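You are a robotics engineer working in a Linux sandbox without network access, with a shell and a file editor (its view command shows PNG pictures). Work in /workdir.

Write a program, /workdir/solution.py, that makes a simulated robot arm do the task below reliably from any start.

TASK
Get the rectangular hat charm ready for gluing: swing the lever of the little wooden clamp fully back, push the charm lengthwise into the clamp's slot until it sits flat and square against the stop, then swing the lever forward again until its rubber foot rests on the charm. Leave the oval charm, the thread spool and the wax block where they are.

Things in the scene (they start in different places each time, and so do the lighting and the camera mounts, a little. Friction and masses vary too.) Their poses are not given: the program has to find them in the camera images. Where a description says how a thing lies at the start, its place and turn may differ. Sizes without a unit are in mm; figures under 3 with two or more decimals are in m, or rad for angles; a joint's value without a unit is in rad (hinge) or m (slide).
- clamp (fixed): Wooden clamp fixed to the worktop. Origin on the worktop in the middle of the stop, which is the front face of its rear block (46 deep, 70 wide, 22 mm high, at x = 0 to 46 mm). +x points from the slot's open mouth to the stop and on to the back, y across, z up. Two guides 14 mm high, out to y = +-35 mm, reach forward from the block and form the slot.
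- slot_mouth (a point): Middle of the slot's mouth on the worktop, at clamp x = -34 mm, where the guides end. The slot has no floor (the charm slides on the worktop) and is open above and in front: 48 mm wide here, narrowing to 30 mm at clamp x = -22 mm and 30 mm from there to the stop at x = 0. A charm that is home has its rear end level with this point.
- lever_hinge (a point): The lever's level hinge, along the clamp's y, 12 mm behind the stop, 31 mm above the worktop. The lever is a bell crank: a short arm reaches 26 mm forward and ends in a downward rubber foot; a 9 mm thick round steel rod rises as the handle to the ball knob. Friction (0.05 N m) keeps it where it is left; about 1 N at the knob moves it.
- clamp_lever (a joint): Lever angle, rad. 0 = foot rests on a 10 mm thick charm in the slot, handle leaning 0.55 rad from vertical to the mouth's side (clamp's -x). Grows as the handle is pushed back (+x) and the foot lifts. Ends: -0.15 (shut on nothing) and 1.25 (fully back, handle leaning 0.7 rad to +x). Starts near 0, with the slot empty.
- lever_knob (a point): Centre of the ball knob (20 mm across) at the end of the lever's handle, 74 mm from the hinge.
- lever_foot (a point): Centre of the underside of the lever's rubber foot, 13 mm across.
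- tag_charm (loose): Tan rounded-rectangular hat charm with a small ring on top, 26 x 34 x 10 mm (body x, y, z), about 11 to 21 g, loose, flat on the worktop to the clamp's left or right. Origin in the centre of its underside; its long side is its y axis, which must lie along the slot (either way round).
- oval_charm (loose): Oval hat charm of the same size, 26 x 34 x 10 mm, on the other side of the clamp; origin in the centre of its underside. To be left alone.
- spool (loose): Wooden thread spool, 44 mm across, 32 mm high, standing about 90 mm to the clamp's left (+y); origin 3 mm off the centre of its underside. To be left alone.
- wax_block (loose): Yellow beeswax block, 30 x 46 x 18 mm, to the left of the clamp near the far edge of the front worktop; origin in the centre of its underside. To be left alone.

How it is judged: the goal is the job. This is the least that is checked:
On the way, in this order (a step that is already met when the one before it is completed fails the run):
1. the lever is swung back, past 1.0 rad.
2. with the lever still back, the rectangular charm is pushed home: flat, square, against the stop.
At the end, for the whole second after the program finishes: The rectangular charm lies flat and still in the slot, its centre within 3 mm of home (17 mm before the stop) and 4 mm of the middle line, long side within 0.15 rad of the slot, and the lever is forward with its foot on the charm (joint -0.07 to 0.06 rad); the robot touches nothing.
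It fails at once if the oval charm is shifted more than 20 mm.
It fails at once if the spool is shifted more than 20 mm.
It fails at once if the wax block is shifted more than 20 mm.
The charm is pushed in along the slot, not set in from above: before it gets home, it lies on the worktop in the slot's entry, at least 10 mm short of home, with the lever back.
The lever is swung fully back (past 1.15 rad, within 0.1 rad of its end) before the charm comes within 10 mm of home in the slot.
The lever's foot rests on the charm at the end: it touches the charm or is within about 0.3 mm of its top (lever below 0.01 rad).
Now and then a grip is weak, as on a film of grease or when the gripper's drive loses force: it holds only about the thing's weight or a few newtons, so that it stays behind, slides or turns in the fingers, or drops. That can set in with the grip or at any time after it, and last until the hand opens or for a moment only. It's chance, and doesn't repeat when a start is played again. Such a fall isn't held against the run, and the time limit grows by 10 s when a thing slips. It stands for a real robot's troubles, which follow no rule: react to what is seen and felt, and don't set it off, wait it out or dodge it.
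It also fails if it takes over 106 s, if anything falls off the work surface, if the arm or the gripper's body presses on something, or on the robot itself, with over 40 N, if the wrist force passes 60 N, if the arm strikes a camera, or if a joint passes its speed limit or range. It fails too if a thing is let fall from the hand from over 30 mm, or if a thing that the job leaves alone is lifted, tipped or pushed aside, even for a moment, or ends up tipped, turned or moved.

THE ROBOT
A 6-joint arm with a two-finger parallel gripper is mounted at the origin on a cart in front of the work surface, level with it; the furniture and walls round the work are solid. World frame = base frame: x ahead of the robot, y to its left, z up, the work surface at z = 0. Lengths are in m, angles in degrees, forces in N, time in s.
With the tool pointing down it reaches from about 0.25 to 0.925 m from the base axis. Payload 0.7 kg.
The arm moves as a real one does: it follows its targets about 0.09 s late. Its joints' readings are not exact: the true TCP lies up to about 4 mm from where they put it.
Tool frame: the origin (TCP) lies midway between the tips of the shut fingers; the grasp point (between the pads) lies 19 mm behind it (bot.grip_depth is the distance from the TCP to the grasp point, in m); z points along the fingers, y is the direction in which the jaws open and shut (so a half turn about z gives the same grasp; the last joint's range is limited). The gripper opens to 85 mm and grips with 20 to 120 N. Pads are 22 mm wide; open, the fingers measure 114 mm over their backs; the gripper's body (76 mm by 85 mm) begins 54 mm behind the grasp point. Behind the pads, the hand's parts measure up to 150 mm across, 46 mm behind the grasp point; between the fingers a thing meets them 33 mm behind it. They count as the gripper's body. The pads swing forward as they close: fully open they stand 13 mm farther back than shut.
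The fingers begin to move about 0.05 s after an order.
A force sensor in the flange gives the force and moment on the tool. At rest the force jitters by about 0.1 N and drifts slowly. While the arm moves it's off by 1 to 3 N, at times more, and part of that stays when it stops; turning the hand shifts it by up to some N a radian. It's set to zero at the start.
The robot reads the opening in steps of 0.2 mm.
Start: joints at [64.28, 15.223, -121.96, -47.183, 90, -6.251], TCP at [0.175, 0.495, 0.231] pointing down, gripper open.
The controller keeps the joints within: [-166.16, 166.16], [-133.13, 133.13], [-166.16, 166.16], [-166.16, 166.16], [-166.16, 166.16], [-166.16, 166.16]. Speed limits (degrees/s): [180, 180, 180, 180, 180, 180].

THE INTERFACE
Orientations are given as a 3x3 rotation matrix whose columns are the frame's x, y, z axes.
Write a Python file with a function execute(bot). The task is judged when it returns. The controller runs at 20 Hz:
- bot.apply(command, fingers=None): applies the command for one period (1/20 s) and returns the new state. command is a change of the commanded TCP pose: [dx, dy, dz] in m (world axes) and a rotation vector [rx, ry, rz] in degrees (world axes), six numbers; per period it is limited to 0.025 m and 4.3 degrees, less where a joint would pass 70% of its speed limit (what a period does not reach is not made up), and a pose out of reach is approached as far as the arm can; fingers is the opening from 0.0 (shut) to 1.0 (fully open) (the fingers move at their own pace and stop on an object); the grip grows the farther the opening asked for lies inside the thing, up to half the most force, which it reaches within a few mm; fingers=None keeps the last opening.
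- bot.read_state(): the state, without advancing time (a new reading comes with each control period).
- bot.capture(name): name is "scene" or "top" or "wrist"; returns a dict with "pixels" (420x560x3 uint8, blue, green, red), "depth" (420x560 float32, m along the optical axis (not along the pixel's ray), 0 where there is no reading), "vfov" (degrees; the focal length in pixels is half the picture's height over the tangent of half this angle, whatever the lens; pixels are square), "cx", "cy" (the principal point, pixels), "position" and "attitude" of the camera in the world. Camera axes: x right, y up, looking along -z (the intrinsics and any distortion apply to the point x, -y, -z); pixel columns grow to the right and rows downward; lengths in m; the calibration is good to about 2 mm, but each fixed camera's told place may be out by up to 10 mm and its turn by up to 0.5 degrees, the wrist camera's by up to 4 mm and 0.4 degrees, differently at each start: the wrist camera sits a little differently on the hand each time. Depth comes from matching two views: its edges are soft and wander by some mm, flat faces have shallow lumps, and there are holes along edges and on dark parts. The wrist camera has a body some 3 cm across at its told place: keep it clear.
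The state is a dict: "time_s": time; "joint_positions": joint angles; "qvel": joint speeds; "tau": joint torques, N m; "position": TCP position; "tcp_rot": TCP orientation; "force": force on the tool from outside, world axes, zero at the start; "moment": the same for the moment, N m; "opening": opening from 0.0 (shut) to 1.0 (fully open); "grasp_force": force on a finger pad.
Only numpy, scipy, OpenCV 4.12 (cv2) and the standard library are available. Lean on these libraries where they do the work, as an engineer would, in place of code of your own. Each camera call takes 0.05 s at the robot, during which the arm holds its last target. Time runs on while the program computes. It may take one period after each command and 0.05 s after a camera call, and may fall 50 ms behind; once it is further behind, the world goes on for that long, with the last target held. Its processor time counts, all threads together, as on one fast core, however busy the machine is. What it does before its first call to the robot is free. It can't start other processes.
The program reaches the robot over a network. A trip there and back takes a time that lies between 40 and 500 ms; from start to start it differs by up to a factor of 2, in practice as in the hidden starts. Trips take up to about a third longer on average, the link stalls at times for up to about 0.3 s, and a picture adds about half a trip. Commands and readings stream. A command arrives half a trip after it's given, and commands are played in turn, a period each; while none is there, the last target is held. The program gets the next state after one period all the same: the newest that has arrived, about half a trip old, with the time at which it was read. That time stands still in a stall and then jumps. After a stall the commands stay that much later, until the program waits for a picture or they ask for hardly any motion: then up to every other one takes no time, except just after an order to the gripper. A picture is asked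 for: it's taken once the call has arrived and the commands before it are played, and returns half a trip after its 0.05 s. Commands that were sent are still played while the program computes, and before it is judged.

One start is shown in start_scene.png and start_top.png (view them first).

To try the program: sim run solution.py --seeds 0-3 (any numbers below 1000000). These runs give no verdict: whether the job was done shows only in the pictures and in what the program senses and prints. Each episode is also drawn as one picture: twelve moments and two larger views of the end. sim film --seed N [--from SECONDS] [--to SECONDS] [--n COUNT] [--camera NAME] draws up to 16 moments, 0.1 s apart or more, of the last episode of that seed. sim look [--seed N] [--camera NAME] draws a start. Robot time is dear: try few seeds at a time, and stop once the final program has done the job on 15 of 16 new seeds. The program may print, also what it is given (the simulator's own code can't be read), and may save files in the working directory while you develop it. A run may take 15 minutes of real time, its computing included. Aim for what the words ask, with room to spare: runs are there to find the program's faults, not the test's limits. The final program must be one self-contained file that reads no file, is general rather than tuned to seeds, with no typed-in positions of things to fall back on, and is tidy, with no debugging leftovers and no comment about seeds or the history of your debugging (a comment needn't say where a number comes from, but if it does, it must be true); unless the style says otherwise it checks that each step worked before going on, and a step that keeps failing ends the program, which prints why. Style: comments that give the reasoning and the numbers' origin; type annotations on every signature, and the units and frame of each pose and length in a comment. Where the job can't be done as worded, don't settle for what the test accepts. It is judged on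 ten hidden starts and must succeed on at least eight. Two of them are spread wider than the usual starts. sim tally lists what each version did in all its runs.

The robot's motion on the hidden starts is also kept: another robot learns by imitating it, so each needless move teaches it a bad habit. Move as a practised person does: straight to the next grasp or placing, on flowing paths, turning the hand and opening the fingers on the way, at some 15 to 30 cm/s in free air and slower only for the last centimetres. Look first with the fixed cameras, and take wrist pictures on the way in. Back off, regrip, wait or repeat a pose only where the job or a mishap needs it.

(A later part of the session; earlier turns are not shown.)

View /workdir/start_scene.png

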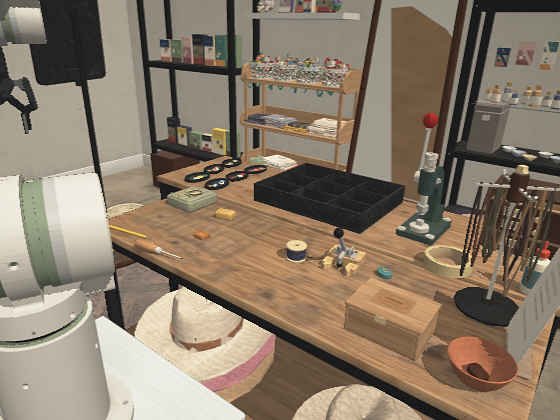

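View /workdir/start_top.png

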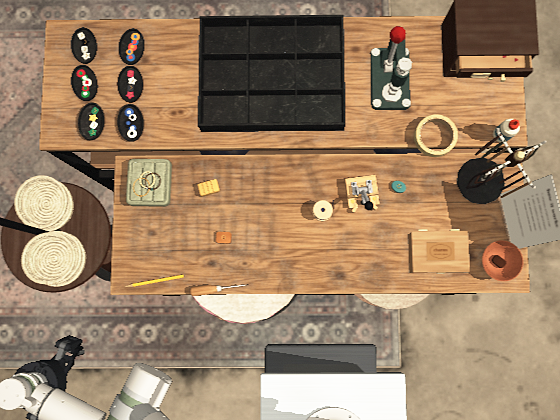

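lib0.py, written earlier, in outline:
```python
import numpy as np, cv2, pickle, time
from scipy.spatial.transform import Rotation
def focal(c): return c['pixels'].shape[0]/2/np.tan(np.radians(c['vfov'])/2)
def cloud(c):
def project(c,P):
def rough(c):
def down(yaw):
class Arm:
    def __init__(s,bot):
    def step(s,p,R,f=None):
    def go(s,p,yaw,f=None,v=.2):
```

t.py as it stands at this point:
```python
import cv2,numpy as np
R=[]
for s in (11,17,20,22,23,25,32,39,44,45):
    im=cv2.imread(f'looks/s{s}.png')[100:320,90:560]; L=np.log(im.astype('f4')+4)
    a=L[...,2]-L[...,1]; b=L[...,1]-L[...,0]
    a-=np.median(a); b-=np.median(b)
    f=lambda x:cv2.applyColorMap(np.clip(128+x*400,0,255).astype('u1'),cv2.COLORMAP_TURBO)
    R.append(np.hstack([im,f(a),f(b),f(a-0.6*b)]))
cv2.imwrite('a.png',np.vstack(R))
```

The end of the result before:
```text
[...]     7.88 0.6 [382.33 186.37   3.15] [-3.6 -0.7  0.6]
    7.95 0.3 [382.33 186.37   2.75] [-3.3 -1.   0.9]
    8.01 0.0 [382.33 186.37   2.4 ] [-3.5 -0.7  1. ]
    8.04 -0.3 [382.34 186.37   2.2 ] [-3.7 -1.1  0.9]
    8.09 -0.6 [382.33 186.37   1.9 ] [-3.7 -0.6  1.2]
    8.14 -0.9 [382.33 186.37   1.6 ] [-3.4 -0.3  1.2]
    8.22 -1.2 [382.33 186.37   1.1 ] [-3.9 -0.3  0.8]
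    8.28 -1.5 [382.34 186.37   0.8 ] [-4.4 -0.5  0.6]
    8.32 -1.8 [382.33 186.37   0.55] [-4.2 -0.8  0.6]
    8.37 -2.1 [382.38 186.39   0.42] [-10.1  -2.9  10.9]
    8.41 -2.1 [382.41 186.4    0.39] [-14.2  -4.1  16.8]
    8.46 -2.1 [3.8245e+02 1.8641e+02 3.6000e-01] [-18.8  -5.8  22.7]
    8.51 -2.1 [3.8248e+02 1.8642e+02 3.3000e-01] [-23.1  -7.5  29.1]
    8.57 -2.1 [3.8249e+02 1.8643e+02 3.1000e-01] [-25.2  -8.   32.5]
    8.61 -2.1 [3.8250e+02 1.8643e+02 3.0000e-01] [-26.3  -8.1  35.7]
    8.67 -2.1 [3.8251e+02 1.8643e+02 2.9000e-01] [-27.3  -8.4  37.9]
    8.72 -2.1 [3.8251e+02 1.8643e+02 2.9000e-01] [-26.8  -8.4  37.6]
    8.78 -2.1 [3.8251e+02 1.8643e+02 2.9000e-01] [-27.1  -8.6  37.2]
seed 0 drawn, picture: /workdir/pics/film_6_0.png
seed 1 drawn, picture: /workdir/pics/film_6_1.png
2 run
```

```bash
cd /workdir; cat > t.py <<'E'
from lib0 import *; import glob
for n,f in enumerate(sorted(glob.glob('d/e1*'))):
    o=pickle.load(open(f,'rb')); R=[];Z=[]
    for c,s in [o['w'][i] for i in (0,2,3,4)]:
        P=cloud(c); z=cv2.applyColorMap(np.clip((P[...,2]+0.01)/0.06*255,0,255).astype('u1'),cv2.COLORMAP_TURBO); z[c['depth']==0]=0
        R.append(np.hstack([c['pixels'],z]))
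        print(s['position'],(c['position']-s['position'])@s['tcp_rot'],s['opening'],s['force'])
    print(s['tcp_rot'].T@c['attitude'])
    cv2.imwrite('ab'[n]+'.png',cv2.resize(np.vstack(R),None,fx=1.2,fy=1.2))
E
python3 t.py
```

View /workdir/a.png

View /workdir/b.png

View /workdir/pics/film_6_0.png

```text
[ 0.44892931 -0.0523225   0.14060054] [ 0.082269   -0.01164805 -0.1426554 ] 0.0 [ 5.47118931 -8.62408868  0.24331304]
[ 0.4584827  -0.05565945  0.08912172] [ 0.08413273 -0.01089681 -0.15312291] 0.0 [ 6.23001664 -8.95069846  0.61015327]
[ 0.45895224 -0.05591037  0.04183893] [ 0.08416179 -0.01048075 -0.15332236] 0.0 [ 5.56911584 -8.39716976  0.41539528]
[0.43871364 0.35544983 0.06927547] [ 0.08532097 -0.00993731 -0.15382276] 0.5499297423887587 [ 1.87589574 -0.18244733  0.5097192 ]
[[ 2.21213755e-04  9.46614751e-01  3.22366970e-01]
 [ 9.99999969e-01 -2.46844273e-04  3.86289025e-05]
 [ 1.16141129e-04  3.22366952e-01 -9.46614776e-01]]
[0.37311169 0.18282129 0.14081563] [ 0.08307338 -0.01284548 -0.14489458] 0.0 [-4.32096659  0.33713328 -0.08094085]
[0.38198971 0.1857395  0.08915224] [ 0.08217829 -0.01047537 -0.15248094] 0.0 [-4.26671479 -0.76885859  0.1511856 ]
[0.38325141 0.18615501 0.04173619] [ 0.08412679 -0.01046884 -0.15313332] 0.0 [-3.76548033  0.12370978  0.76869933]
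[ 0.5676907  -0.1462099   0.06947245] [ 0.08445278 -0.00914084 -0.15366799] 0.5499297423887587 [-2.68273278 -1.22181176  1.02646564]
[[ 2.18120526e-04  9.46111012e-01  3.23842407e-01]
 [ 9.99999001e-01  2.45857985e-04 -1.39181665e-03]
 [-1.39643231e-03  3.23842387e-01 -9.46110014e-01]]
```

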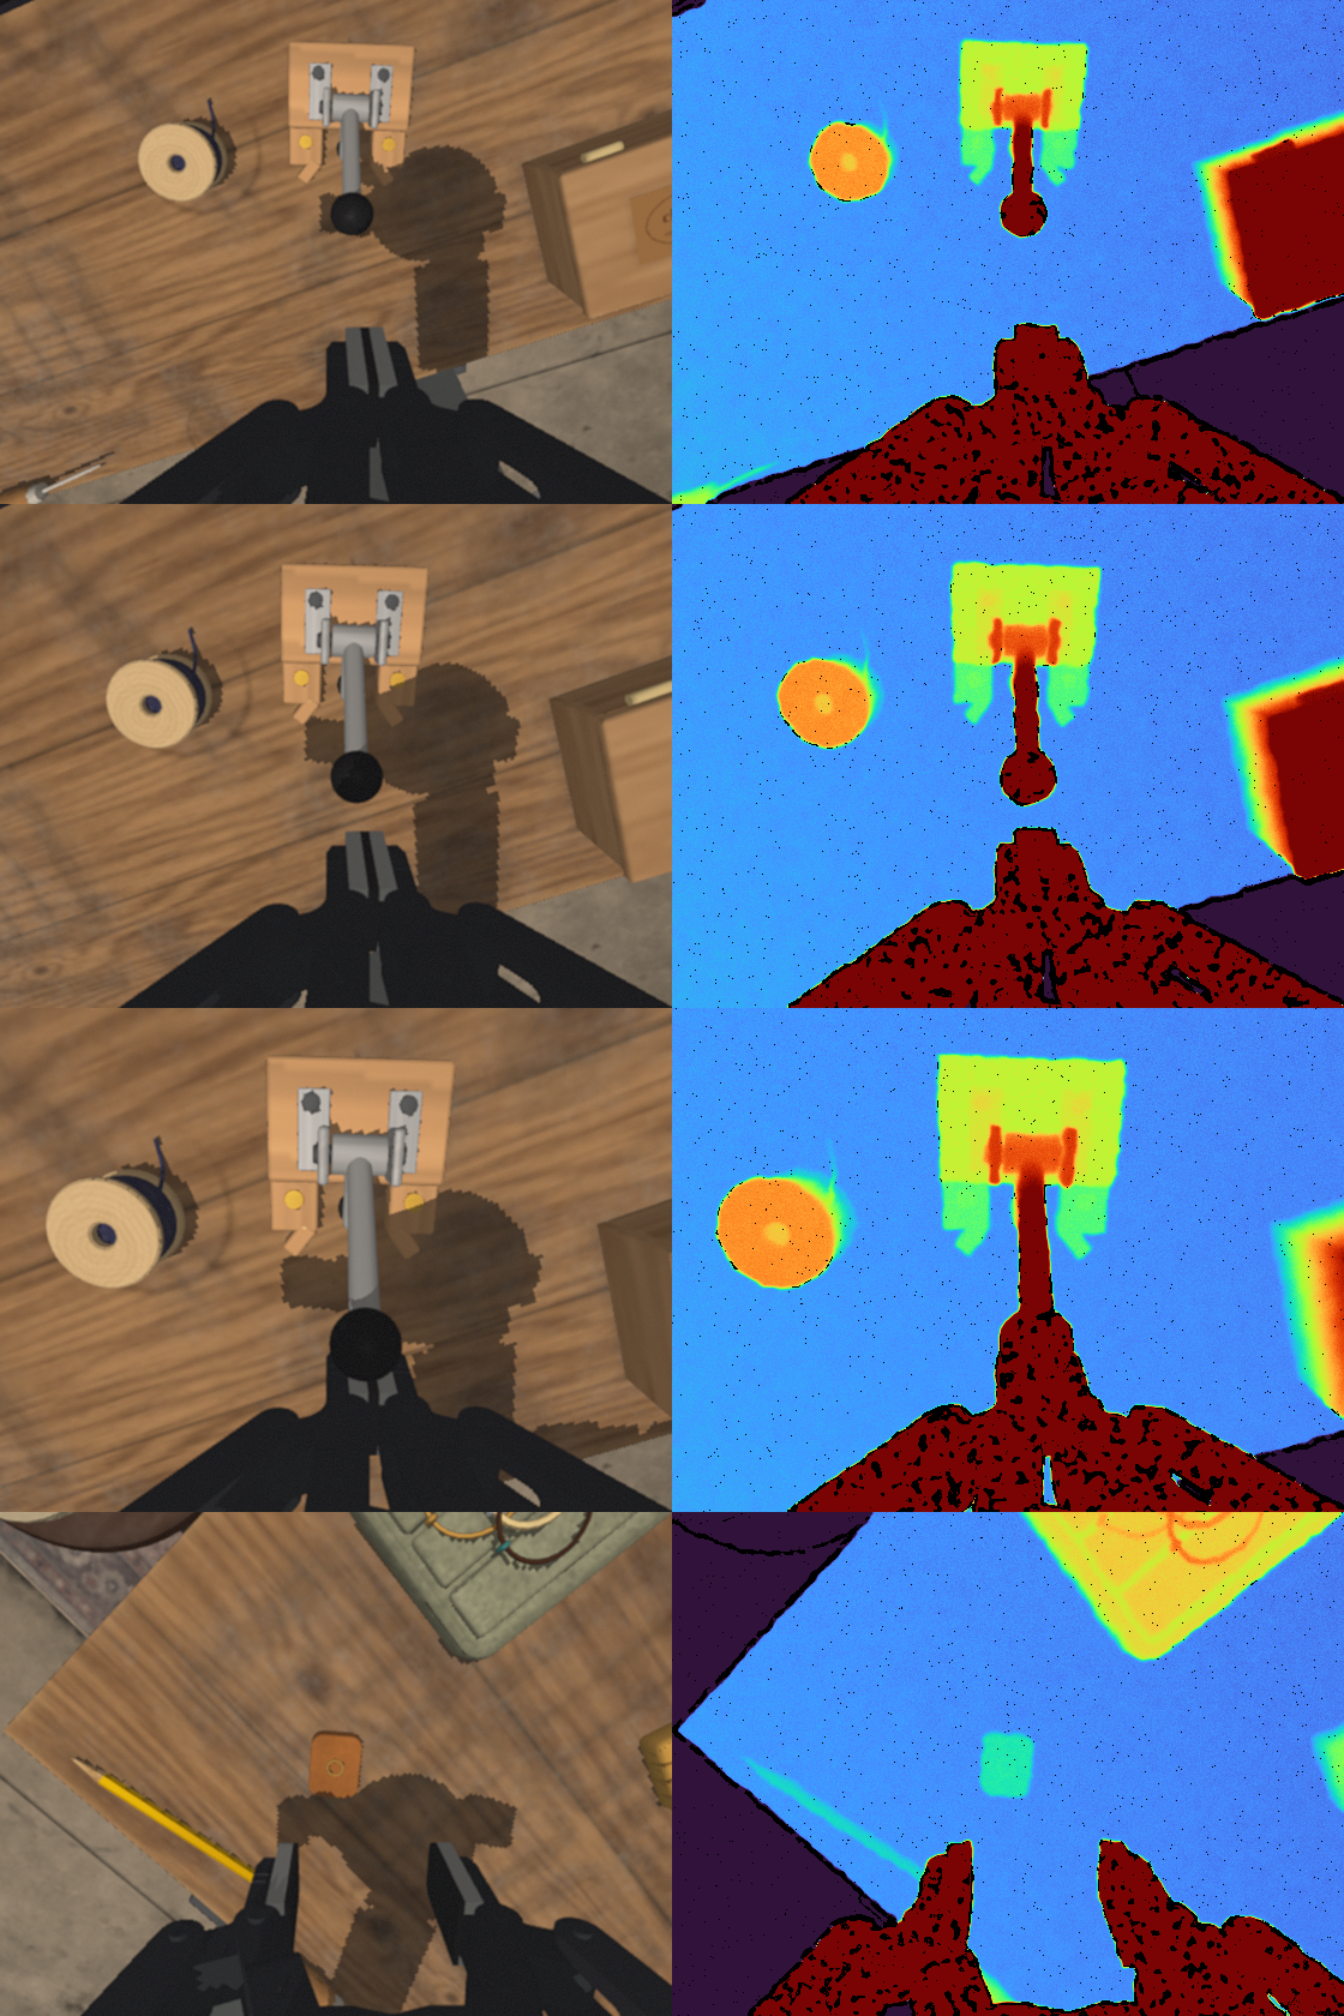

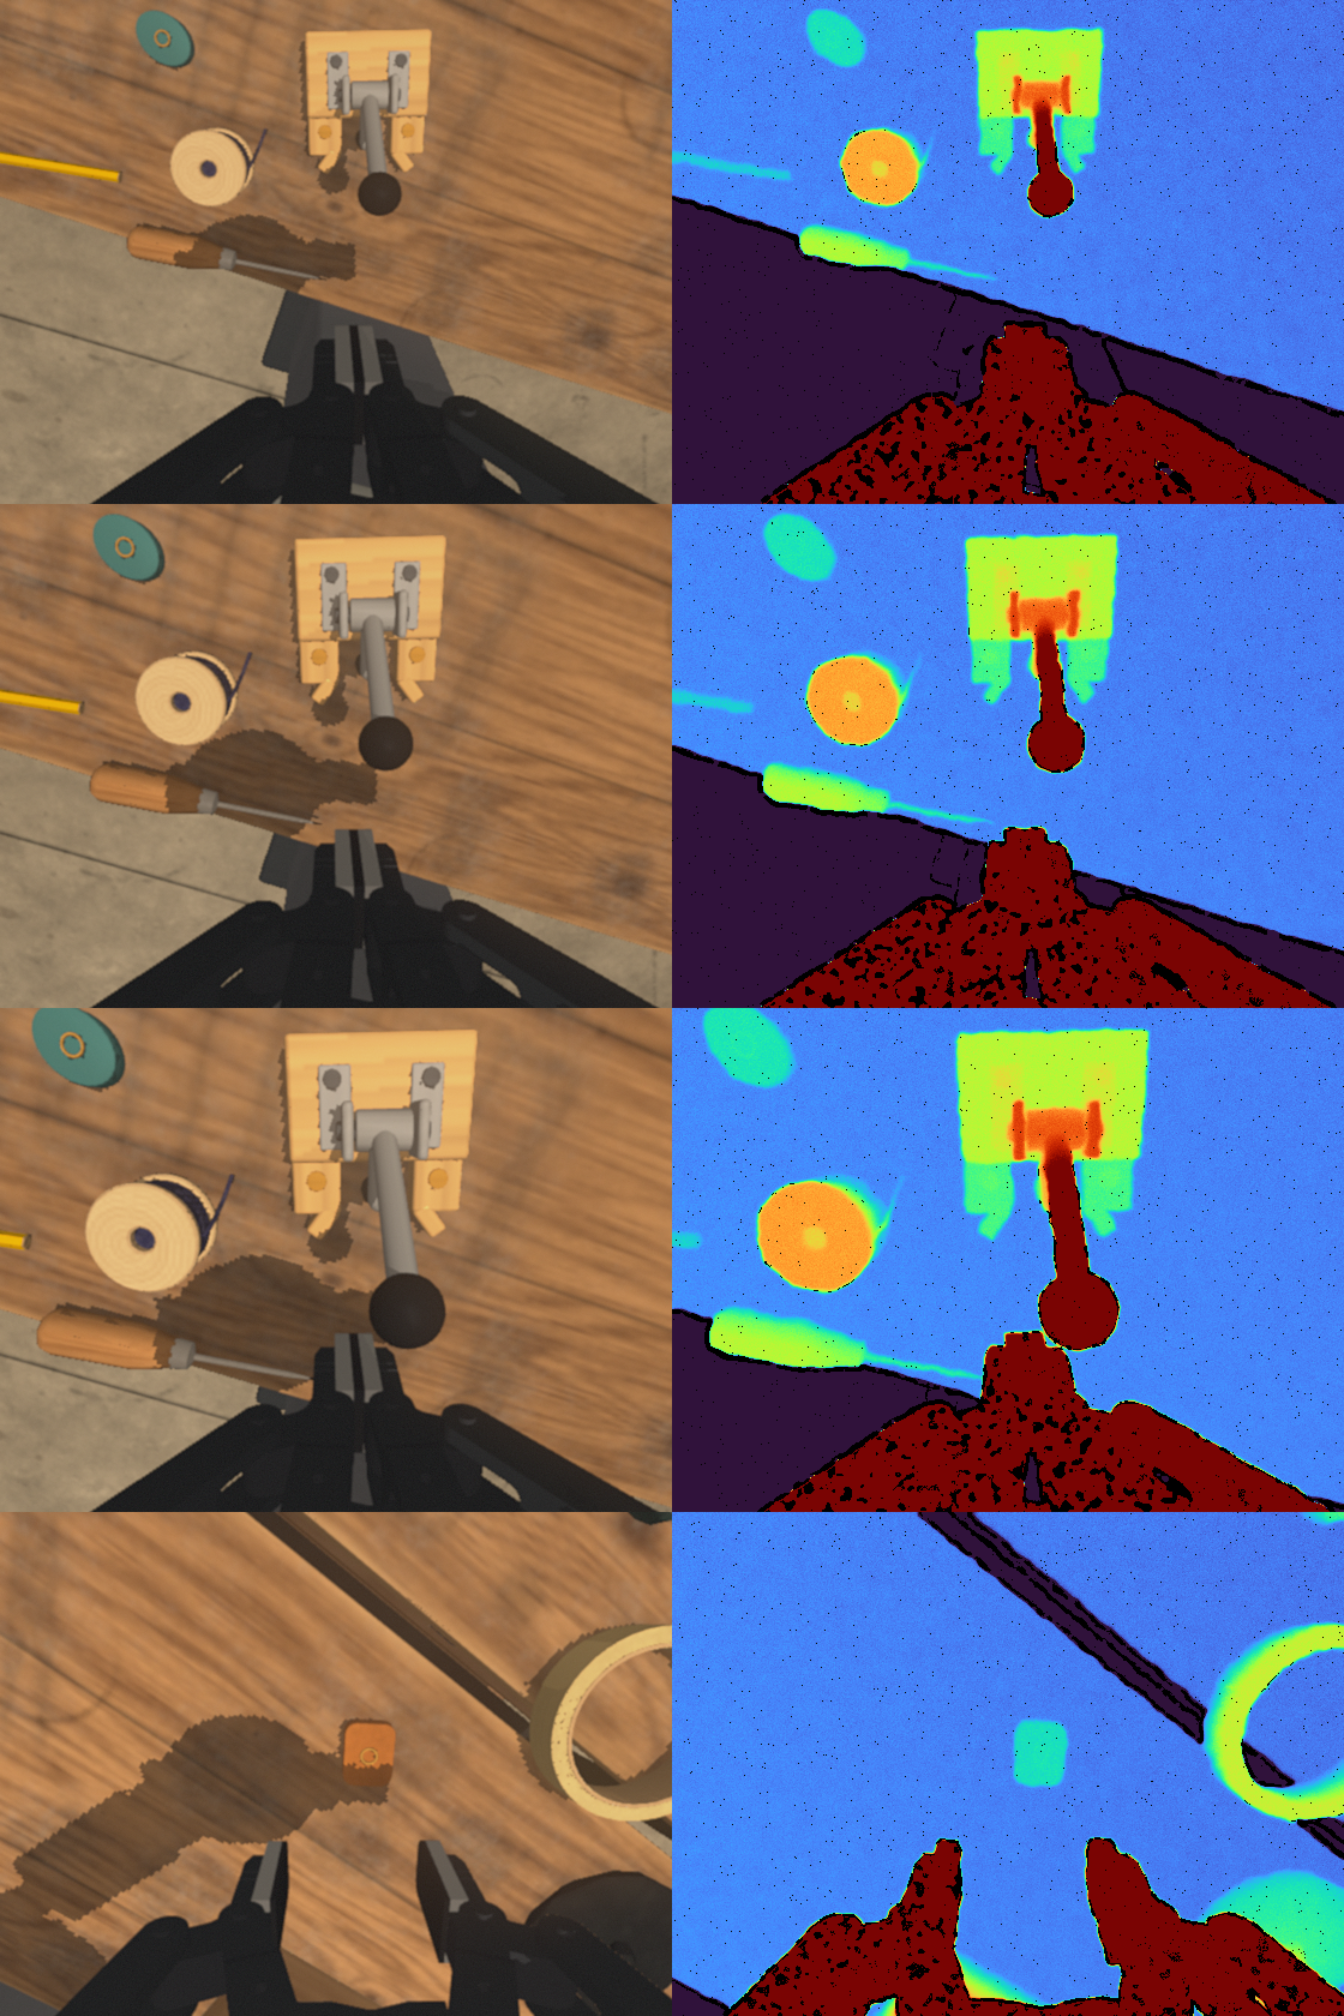

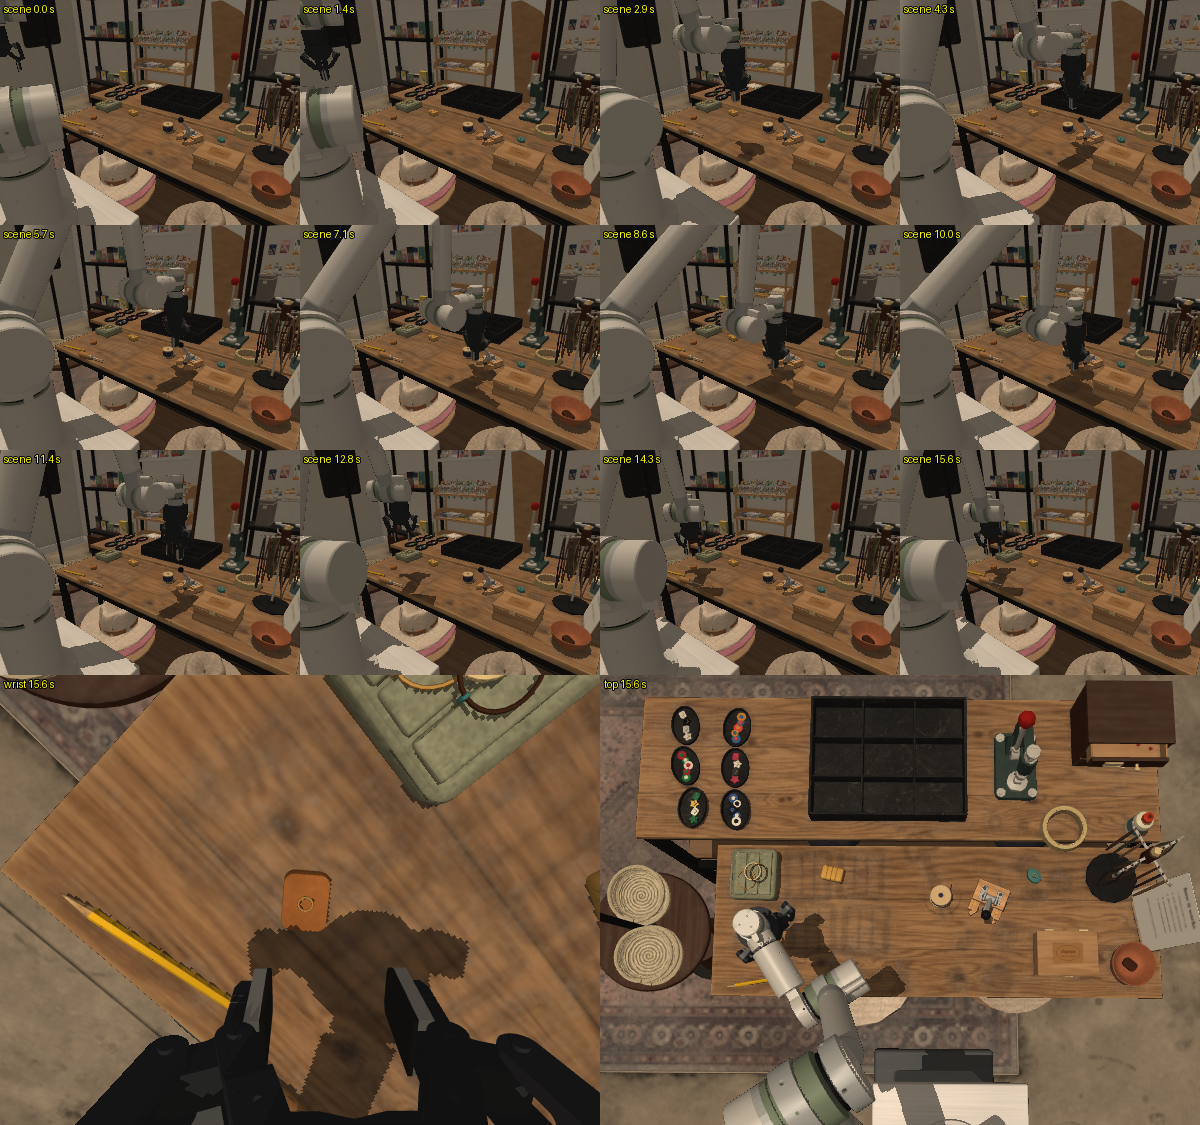

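```bash
cd /workdir; cat > t.py <<'E'
from lib0 import *; import glob
import matplotlib
E
python3 t.py; cat > t.py <<'E'
from lib0 import *; import glob
np.set_printoptions(precision=2,suppress=True)
o=pickle.load(open(sorted(glob.glob('d/cap*'))[0],'rb')); s=o['s']; c=o['wrist']
mp=(c['position']-s['position'])@s['tcp_rot']; mR=s['tcp_rot'].T@c['attitude']; print(mp*1e3,mR)
def tool(c):
    return cloud({**c,'position':mp,'attitude':mR})
rows=[]
for n,f in enumerate(sorted(glob.glob('d/e1*'))):
    o=pickle.load(open(f,'rb')); r=[]
    for c,s in [o['w'][i] for i in (0,1,4)]:
        T=tool(c)*1e3; m=(c['depth']>0)&(T[...,2]<8)&(T[...,2]>-50)&(abs(T[...,0])<30)&(abs(T[...,1])<50)
        p=T[m]; col=c['pixels'][m]
        im=np.full((600,500,3),255,'u1')
        for k in range(-50,51,10):
            cv2.line(im,(250+k*5,0),(250+k*5,600),(255,200,200)); cv2.line(im,(0,250+k*5),(500,250+k*5),(255,200,200))
        im[(250+p[:,2]*5).astype(int),(250+p[:,1]*5).astype(int)]=col
        im[(550+p[:,2]*5).astype(int),(250+p[:,0]*5).astype(int)]=col
        r.append(im)
    r.append(cv2.resize(o['w'][1][0]['pixels'][250:370,250:350],None,fx=5,fy=5,interpolation=0))
    rows.append(np.hstack(r))
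cv2.imwrite('a.png',np.vstack(rows))
E
python3 t.py
```

View /workdir/a.png

```text
[  83.64  -10.44 -142.21] [[ 0.    0.95  0.33]
 [ 1.   -0.    0.  ]
 [ 0.    0.33 -0.95]]
Traceback (most recent call last):
  File "/workdir/t.py", line 2, in <module>
    import matplotlib
ModuleNotFoundError: No module named 'matplotlib'
```

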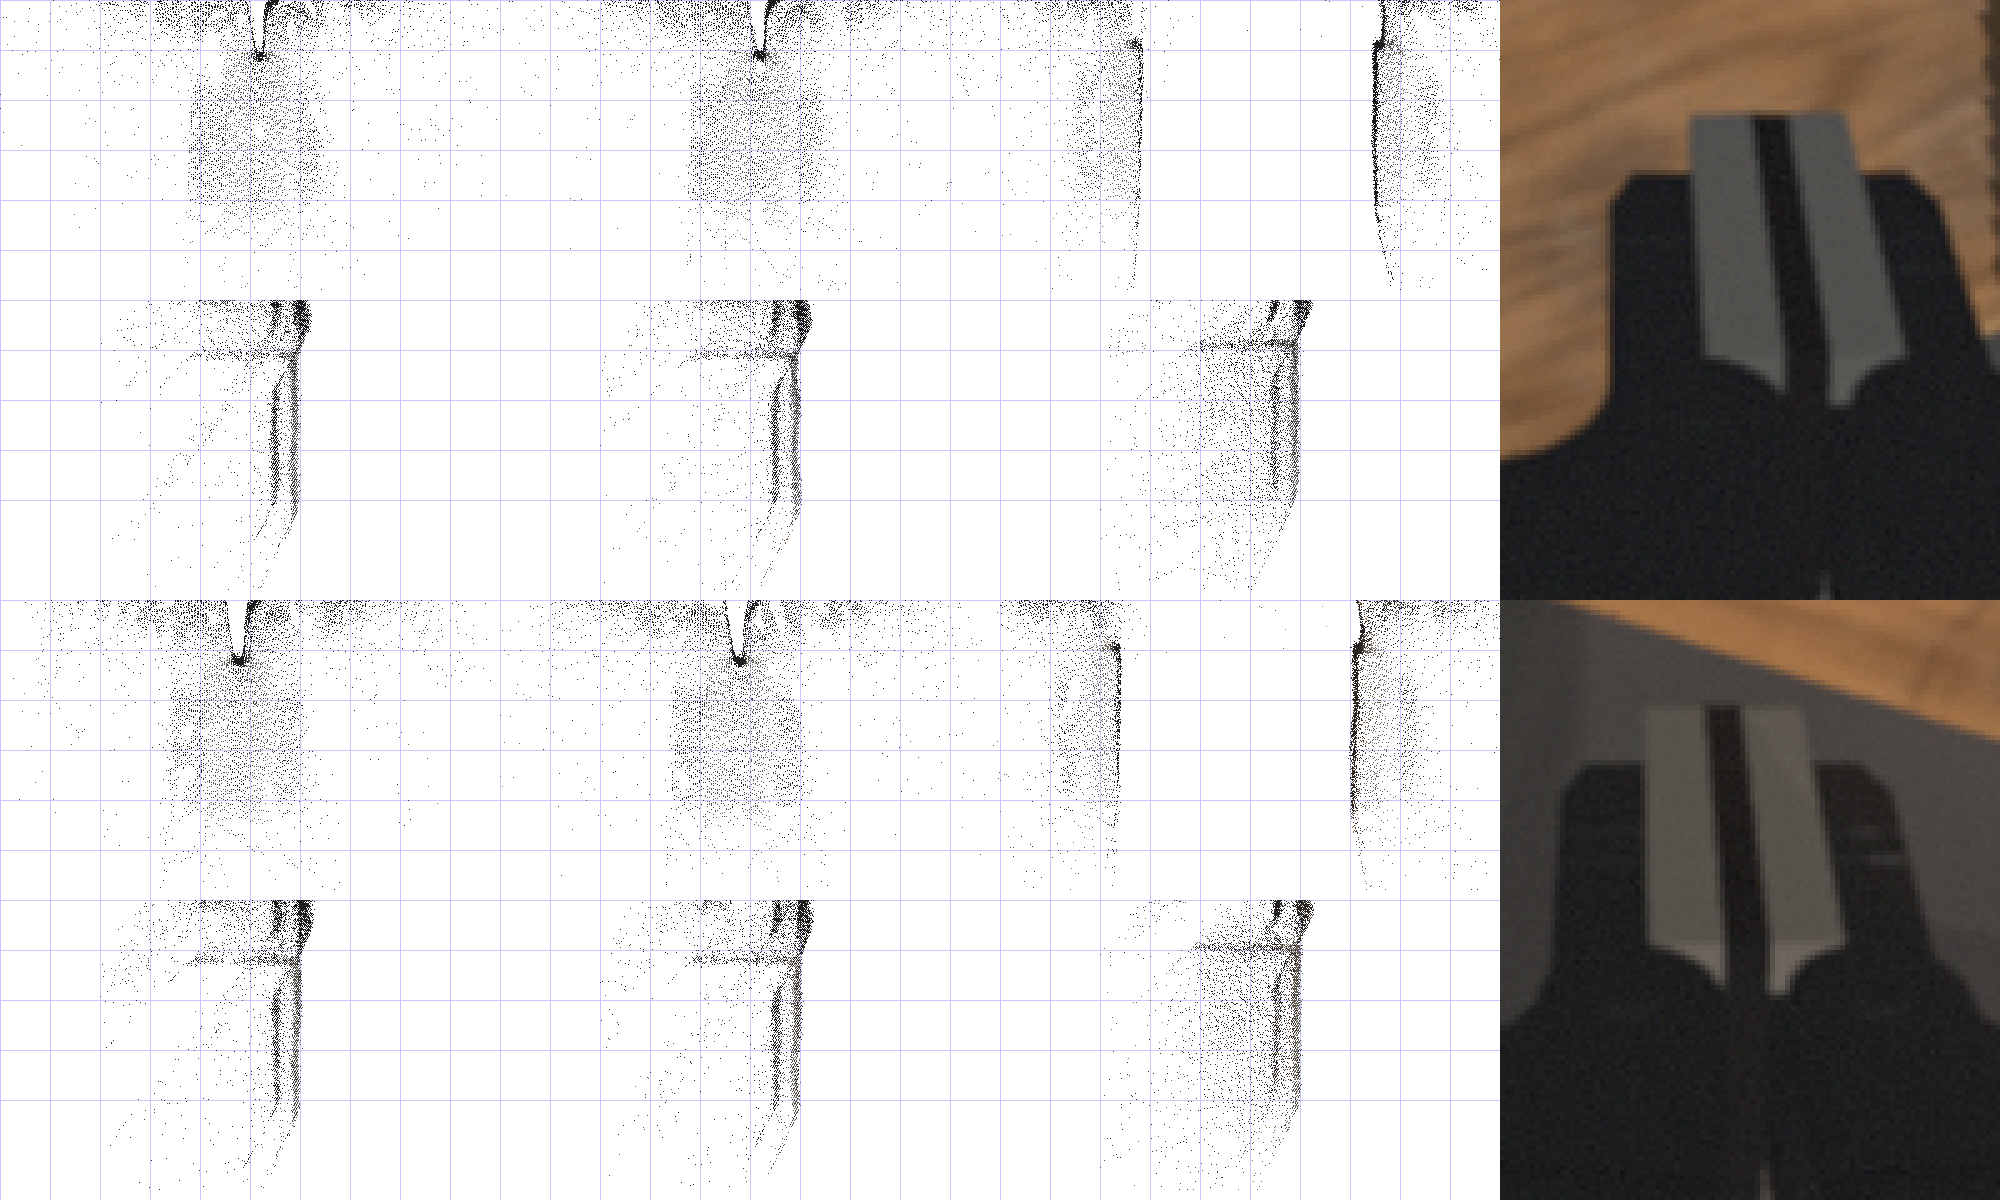

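```bash
cd /workdir; cat > t.py <<'E'
from lib0 import *; import glob
R=[]
for f in sorted(glob.glob('d/cap*'))[:2]:
  o=pickle.load(open(f,'rb')); r=[]
  for n in('top','scene'):
    c=o[n]; P=cloud(c)[c['depth']>0]; P=P[(P[:,0]>.25)&(P[:,0]<.95)&(abs(P[:,1])<.6)&(P[:,2]>-.03)&(P[:,2]<.6)]
    H=np.full((176,301),-.05); np.maximum.at(H,(((.95-P[:,0])/.004).astype(int),((.6-P[:,1])/.004).astype(int)),P[:,2])
    im=cv2.resize(cv2.applyColorMap(np.clip((H+.05)/.45*255,0,255).astype('u1'),cv2.COLORMAP_TURBO),None,fx=3.2,fy=3.2,interpolation=0)
    for x in np.arange(.3,.95,.1): v=int((.95-x)*800); cv2.line(im,(0,v),(999,v),(200,200,200)); cv2.putText(im,f'{x:.1f}',(0,v),0,.5,(255,255,255))
    for y in np.arange(-.5,.6,.1): u=int((.6-y)*800); cv2.line(im,(u,0),(u,999),(200,200,200)); cv2.putText(im,f'{y:.1f}',(u,15),0,.5,(255,255,255))
    r.append(im)
    for x in np.arange(.68,.9,.02):
        m=(abs(P[:,1]+.15)<.08)&(abs(P[:,0]-x)<.01)
        if m.any(): print(n,round(x,2),P[m,2].max().round(3),end='; ')
    m=(abs(P[:,1]+.25)<.05)&(abs(P[:,0]-.41)<.03); print('box',np.median(P[m,2]))
  R.append(np.hstack(r))
cv2.imwrite('a.png',np.vstack(R))
E
python3 t.py
```

View /workdir/a.png

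```text
top 0.68 0.014; top 0.7 0.014; top 0.72 0.011; top 0.74 0.015; top 0.76 0.181; top 0.78 0.194; top 0.8 0.276; top 0.82 0.274; top 0.84 0.256; top 0.86 0.116; top 0.88 0.095; box 0.04568175626002846
scene 0.68 0.024; scene 0.7 0.021; scene 0.72 0.022; scene 0.74 0.021; scene 0.76 0.02; scene 0.78 0.197; scene 0.8 0.275; scene 0.82 0.275; scene 0.84 0.273; scene 0.86 0.27; scene 0.88 0.246; box 0.051688101428725985
top 0.68 0.03; top 0.7 0.027; top 0.72 0.025; top 0.74 0.023; top 0.76 0.04; top 0.78 0.209; top 0.8 0.286; top 0.82 0.289; top 0.84 0.266; top 0.86 0.146; top 0.88 0.07; box 0.061368914123292595
scene 0.68 0.022; scene 0.7 0.022; scene 0.72 0.025; scene 0.74 0.022; scene 0.76 0.194; scene 0.78 0.198; scene 0.8 0.275; scene 0.82 0.276; scene 0.84 0.274; scene 0.86 0.267; scene 0.88 0.266; box 0.05263131648580657
```

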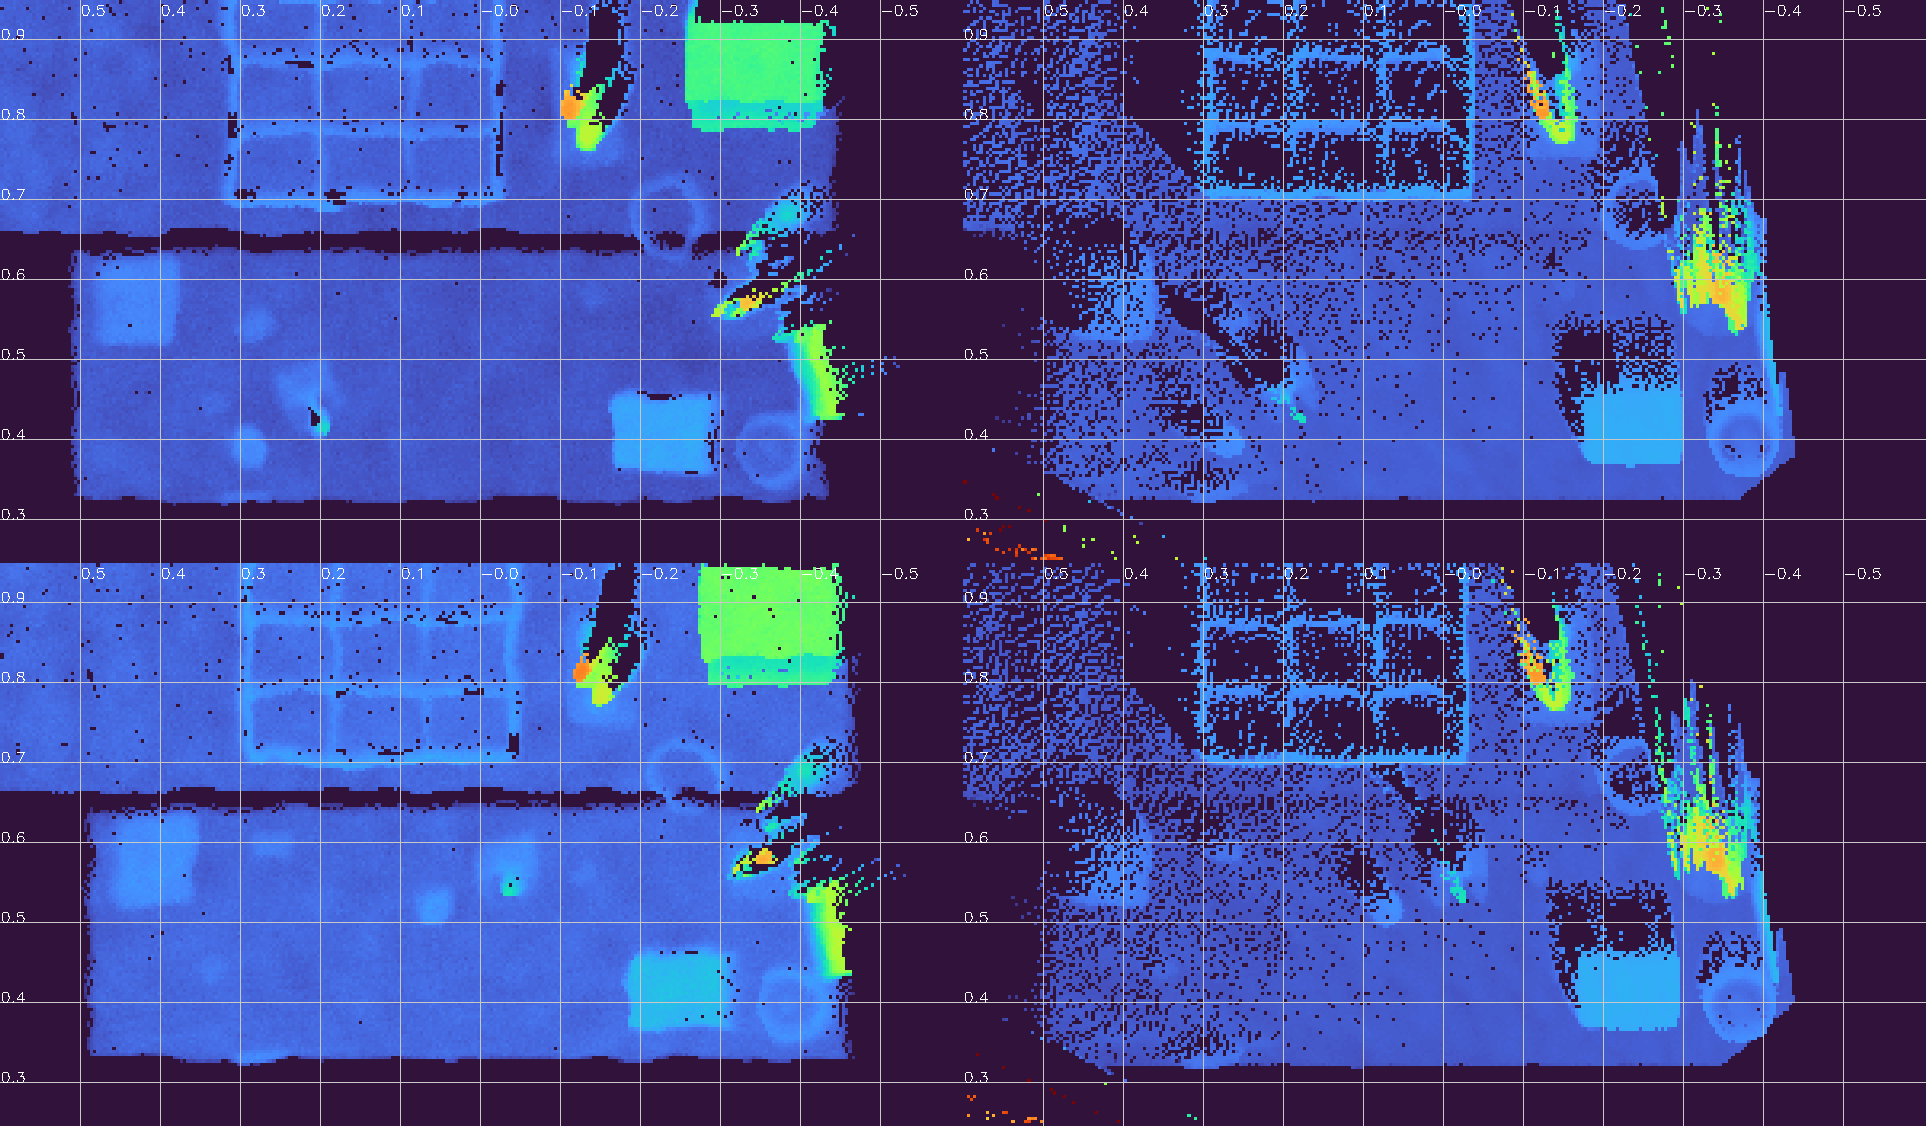

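```bash
cd /workdir; cat > t.py <<'E'
from lib0 import *; import glob
from scipy.optimize import least_squares
np.set_printoptions(precision=2,suppress=True,linewidth=160)
o=pickle.load(open(sorted(glob.glob('d/cap*'))[0],'rb')); s=o['s']; c=o['wrist']
mp=(c['position']-s['position'])@s['tcp_rot']; mR=s['tcp_rot'].T@c['attitude']
def tips(c):
    cc={**c,'position':mp,'attitude':mR}; T=cloud(cc); ok=c['depth']>0
    m=ok&(abs(T[...,2]+.02)<.012)&(abs(T[...,1])<.008)&(abs(T[...,0]-.01)<.007)
    x=np.percentile(T[m][:,0],65)
    ys=np.arange(-.025,.025,.00025); zs=np.arange(-.03,.012,.00025)
    G=np.stack([np.full((len(zs),len(ys)),x),*np.meshgrid(ys,zs)],-1); uv=project(cc,G).astype('f4')
    g=cv2.remap(c['pixels'].astype('f4').mean(2),uv[...,0],uv[...,1],1)
    rows=(zs>-.025)&(zs<-.006); pr=g[rows].mean(0)
    k=np.r_[np.ones(14)/28,np.zeros(3),-np.ones(9)/9,np.zeros(3),np.ones(14)/28]
    r=np.convolve(pr,k,'same')*(abs(ys)<.007); y=ys[r.argmax()]
    x=np.median(T[ok&(abs(T[...,2]+.02)<.012)&(abs(T[...,1]-y)<.005)&(abs(T[...,0]-.01)<.007)][:,0])
    seam=g[:,abs(ys-y)<.0007].mean(1); pad=g[:,abs(abs(ys-y)-.004)<.0012].mean(1)
    d=pad-seam; lv=np.median(d[rows]); z=zs[(zs>-.006)&(d<lv/2)][0]
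    near=(ok&(T[...,0]>x-.02)).astype('f4'); nr=cv2.remap(near,uv[...,0],uv[...,1],1)
    zd=-.006+nr[zs>-.006][:,abs(ys-y)<.005].mean(1).sum()*.00025
    return np.array([x,y,z,zd])
for n,f in enumerate(sorted(glob.glob('d/e1*'))):
    o=pickle.load(open(f,'rb')); pose=np.array(o['rough']); print(f,pose*1e3)
    for c,s in o['w']:
        P=cloud(c); ok=c['depth']>0; m=ok&(abs(P[...,2])<.008); p=P[m][::7]; p=p-[*c['position'][:2],0]
        for tol in(.008,.002,.001):
            w=np.linalg.lstsq(np.c_[p[:,:2],np.ones(len(p))],p[:,2],rcond=None)[0] if tol==.008 else np.linalg.lstsq(np.c_[p[k,:2],np.ones(k.sum())],p[k,2],rcond=None)[0]
            r=p[:,2]-p[:,:2]@w[:2]-w[2]; k=abs(r)<.0015
        print('camz',c['position'][2].round(3),'tilt',np.degrees(w[:2]),'z0',(w[2]*1e3).round(2),'rms',(r[k].std()*1e3).round(2),end=' ')
        if s['opening']>.1: print(); continue
        print('tip',tips(c)*1e3,end=' ')
        H=np.where(ok,P[...,2]-(P[...,:2]-c['position'][:2])@w[:2]-w[2],np.nan).astype('f4')
        g=np.arange(-.06,.07,.0005); X,Y=np.meshgrid(g,g,indexing='ij')
        for it,wd in enumerate((.014,.008,.004,.004)):
            cs,sn=np.cos(pose[2]),np.sin(pose[2]); G=np.stack([pose[0]+X*cs-Y*sn,pose[1]+X*sn+Y*cs,X*0+.022+w[2]],-1); uv=project(c,G).astype('f4')
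            h=cv2.remap(H,uv[...,0],uv[...,1],1)
            f1=np.clip((h-.011)/.006+.5,0,1); f2=np.clip((h-.018)/.003+.5,0,1)
            a=(g>.006)&(g<.04); L=.035-wd+np.nanmean(f1[a][:,abs(g-.035)<wd],1)*2*wd; Rr=-.035+wd-np.nanmean(f1[a][:,abs(g+.035)<wd],1)*2*wd
            b=abs(g)<.029; B=.046-wd+np.nanmean(f1[abs(g-.046)<wd][:,b],0)*2*wd
            d=(abs(g)>.021)&(abs(g)<.031); F=wd-np.nanmean(f2[abs(g)<wd][:,d],0)*2*wd
            th=[np.polyfit(g[a],L,1)[0],np.polyfit(g[a],Rr,1)[0],-np.polyfit(g[b],B,1)[0],-np.polyfit(g[d],F,1)[0]]
            dt=np.dot(th,[.1,.1,.4,.4]); dx=(B.mean()-.046+F.mean())/2; dy=(L.mean()+Rr.mean())/2-dt*.023
            pose=pose+[dx*cs-dy*sn,dx*sn+dy*cs,dt]
        print('\n   pose',pose[:2]*1e3,np.degrees(pose[2]).round(2),'dims',np.array([L.mean()-Rr.mean(),B.mean()-F.mean(),np.nanmedian(h[(g>.038)&(g<.043)][:,b])])*1e3,np.degrees(th))
        Q=np.stack([(P[...,0]-pose[0])*cs+(P[...,1]-pose[1])*sn,-(P[...,0]-pose[0])*sn+(P[...,1]-pose[1])*cs,H],-1)
        q=Q[ok&(np.linalg.norm(Q-[-.027,0,.094],axis=-1)<.016)&(Q[...,2]>.097)]
        k=least_squares(lambda c:np.linalg.norm(q-c,axis=1)-.01,[-.027,0,.094],loss='cauchy',f_scale=.0005).x
        print('   knob',k*1e3,np.hypot(k[0]-.012,k[2]-.031).round(4),(np.arctan2(k[0]-.012,k[2]-.031)+.55).round(3))
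E
python3 t.py
```

```text
d/e1_-0.080.pkl [ 524.    -80.   -349.07]
camz 0.283 tilt [-0.02  0.48] z0 0.64 rms 0.64 tip [ 8.92  1.5  -5.5  -5.22] 
   pose [514.12 -74.11] -21.12 dims [69.22 45.69 22.  ] [ 0.   -2.48 -0.48  1.11]
   knob [-33.36  -0.32  89.11] 0.0737 -0.113
camz 0.283 tilt [-0.03  0.48] z0 0.62 rms 0.64 tip [ 9.13  1.5  -5.75 -5.21] 
   pose [514.17 -73.77] -21.74 dims [69.52 45.82 22.13] [-1.35 -1.83 -0.11  0.9 ]
   knob [-33.33  -1.07  89.14] 0.0737 -0.112
camz 0.242 tilt [-0.03  0.48] z0 0.79 rms 0.62 tip [ 9.05  1.5  -5.75 -4.94] 
   pose [514.2  -74.14] -21.39 dims [69.25 45.66 21.92] [ 1.22  0.36 -0.57  0.14]
   knob [-33.    -0.87  89.03] 0.0734 -0.11
camz 0.196 tilt [-0.02  0.48] z0 1.02 rms 0.6 
Traceback (most recent call last):
  File "/workdir/t.py", line 31, in <module>
    print('tip',tips(c)*1e3,end=' ')
                ~~~~^^^
  File "/workdir/t.py", line 18, in tips
    d=pad-seam; lv=np.median(d[rows]); z=zs[(zs>-.006)&(d<lv/2)][0]
                                         ~~~~~~~~~~~~~~~~~~~~~~~^^^
IndexError: index 0 is out of bounds for axis 0 with size 0
```

```bash
cd /workdir; sed -i 's/z=zs\[(zs>-.006)&(d<lv\/2)\]\[0\]/z=np.r_[zs[(zs>-.012)\&(d<lv\/2)],0][0]/; s/rows=(zs>-.025)&(zs<-.006)/rows=(zs>-.025)\&(zs<-.01)/; s/zd=-.006+nr\[zs>-.006\]/zd=-.012+nr[zs>-.012]/' t.py; python3 t.py
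```

```text
d/e1_-0.080.pkl [ 524.    -80.   -349.07]
camz 0.283 tilt [-0.02  0.48] z0 0.64 rms 0.64 tip [ 8.92  1.5  -5.5  -5.37] 
   pose [514.12 -74.11] -21.12 dims [69.22 45.69 22.  ] [ 0.   -2.48 -0.48  1.11]
   knob [-33.36  -0.32  89.11] 0.0737 -0.113
camz 0.283 tilt [-0.03  0.48] z0 0.62 rms 0.64 tip [ 9.13  1.5  -5.75 -6.28] 
   pose [514.17 -73.77] -21.74 dims [69.52 45.82 22.13] [-1.35 -1.83 -0.11  0.9 ]
   knob [-33.33  -1.07  89.14] 0.0737 -0.112
camz 0.242 tilt [-0.03  0.48] z0 0.79 rms 0.62 tip [ 9.05  1.5  -5.75 -5.03] 
   pose [514.2  -74.14] -21.39 dims [69.25 45.66 21.92] [ 1.22  0.36 -0.57  0.14]
   knob [-33.    -0.87  89.03] 0.0734 -0.11
camz 0.196 tilt [-0.02  0.48] z0 1.02 rms 0.6 tip [ 5.05 -7.    0.    7.95] 
   pose [514.2  -74.56] -21.73 dims [69.03 45.25 22.01] [ 0.53  0.69 -0.36  0.06]
   knob [-32.93  -1.19  89.05] 0.0734 -0.109
camz 0.223 tilt [-0.46  0.19] z0 0.59 rms 0.61 
d/e1_0.210.pkl [448.   210.   349.07]
camz 0.286 tilt [-0.28  0.15] z0 -0.68 rms 0.66 tip [ 9.27 -2.5  -4.5  -5.63] 
   pose [448.39 202.37] 20.42 dims [69.6  45.42 21.99] [ 1.   -0.41 -0.16  0.03]
   knob [-31.75  -1.4   90.57] 0.0739 -0.083
camz 0.283 tilt [-0.28  0.16] z0 -0.65 rms 0.65 tip [ 9.23 -2.5  -4.25 -5.73] 
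   pose [448.28 202.51] 20.27 dims [69.38 45.03 21.93] [ 0.54 -0.15 -0.08 -0.02]
   knob [-31.83  -1.83  90.6 ] 0.074 -0.084
camz 0.241 tilt [-0.28  0.15] z0 -0.31 rms 0.63 tip [ 9.33 -2.5  -4.75 -4.84] 
   pose [448.85 202.16] 20.59 dims [69.52 45.29 21.97] [ 0.06 -0.44  0.3  -0.26]
   knob [-31.88  -1.19  90.59] 0.074 -0.085
camz 0.195 tilt [-0.27  0.14] z0 0.06 rms 0.61 tip [ 9.3  -2.5  -4.25 -3.38] 
   pose [448.94 201.43] 21.45 dims [69.34 45.41 22.03] [ 0.06 -0.15 -0.37  0.37]
   knob [-31.36  -0.42  90.6 ] 0.0737 -0.079
camz 0.223 tilt [-0.26  0.14] z0 -0.59 rms 0.62
```

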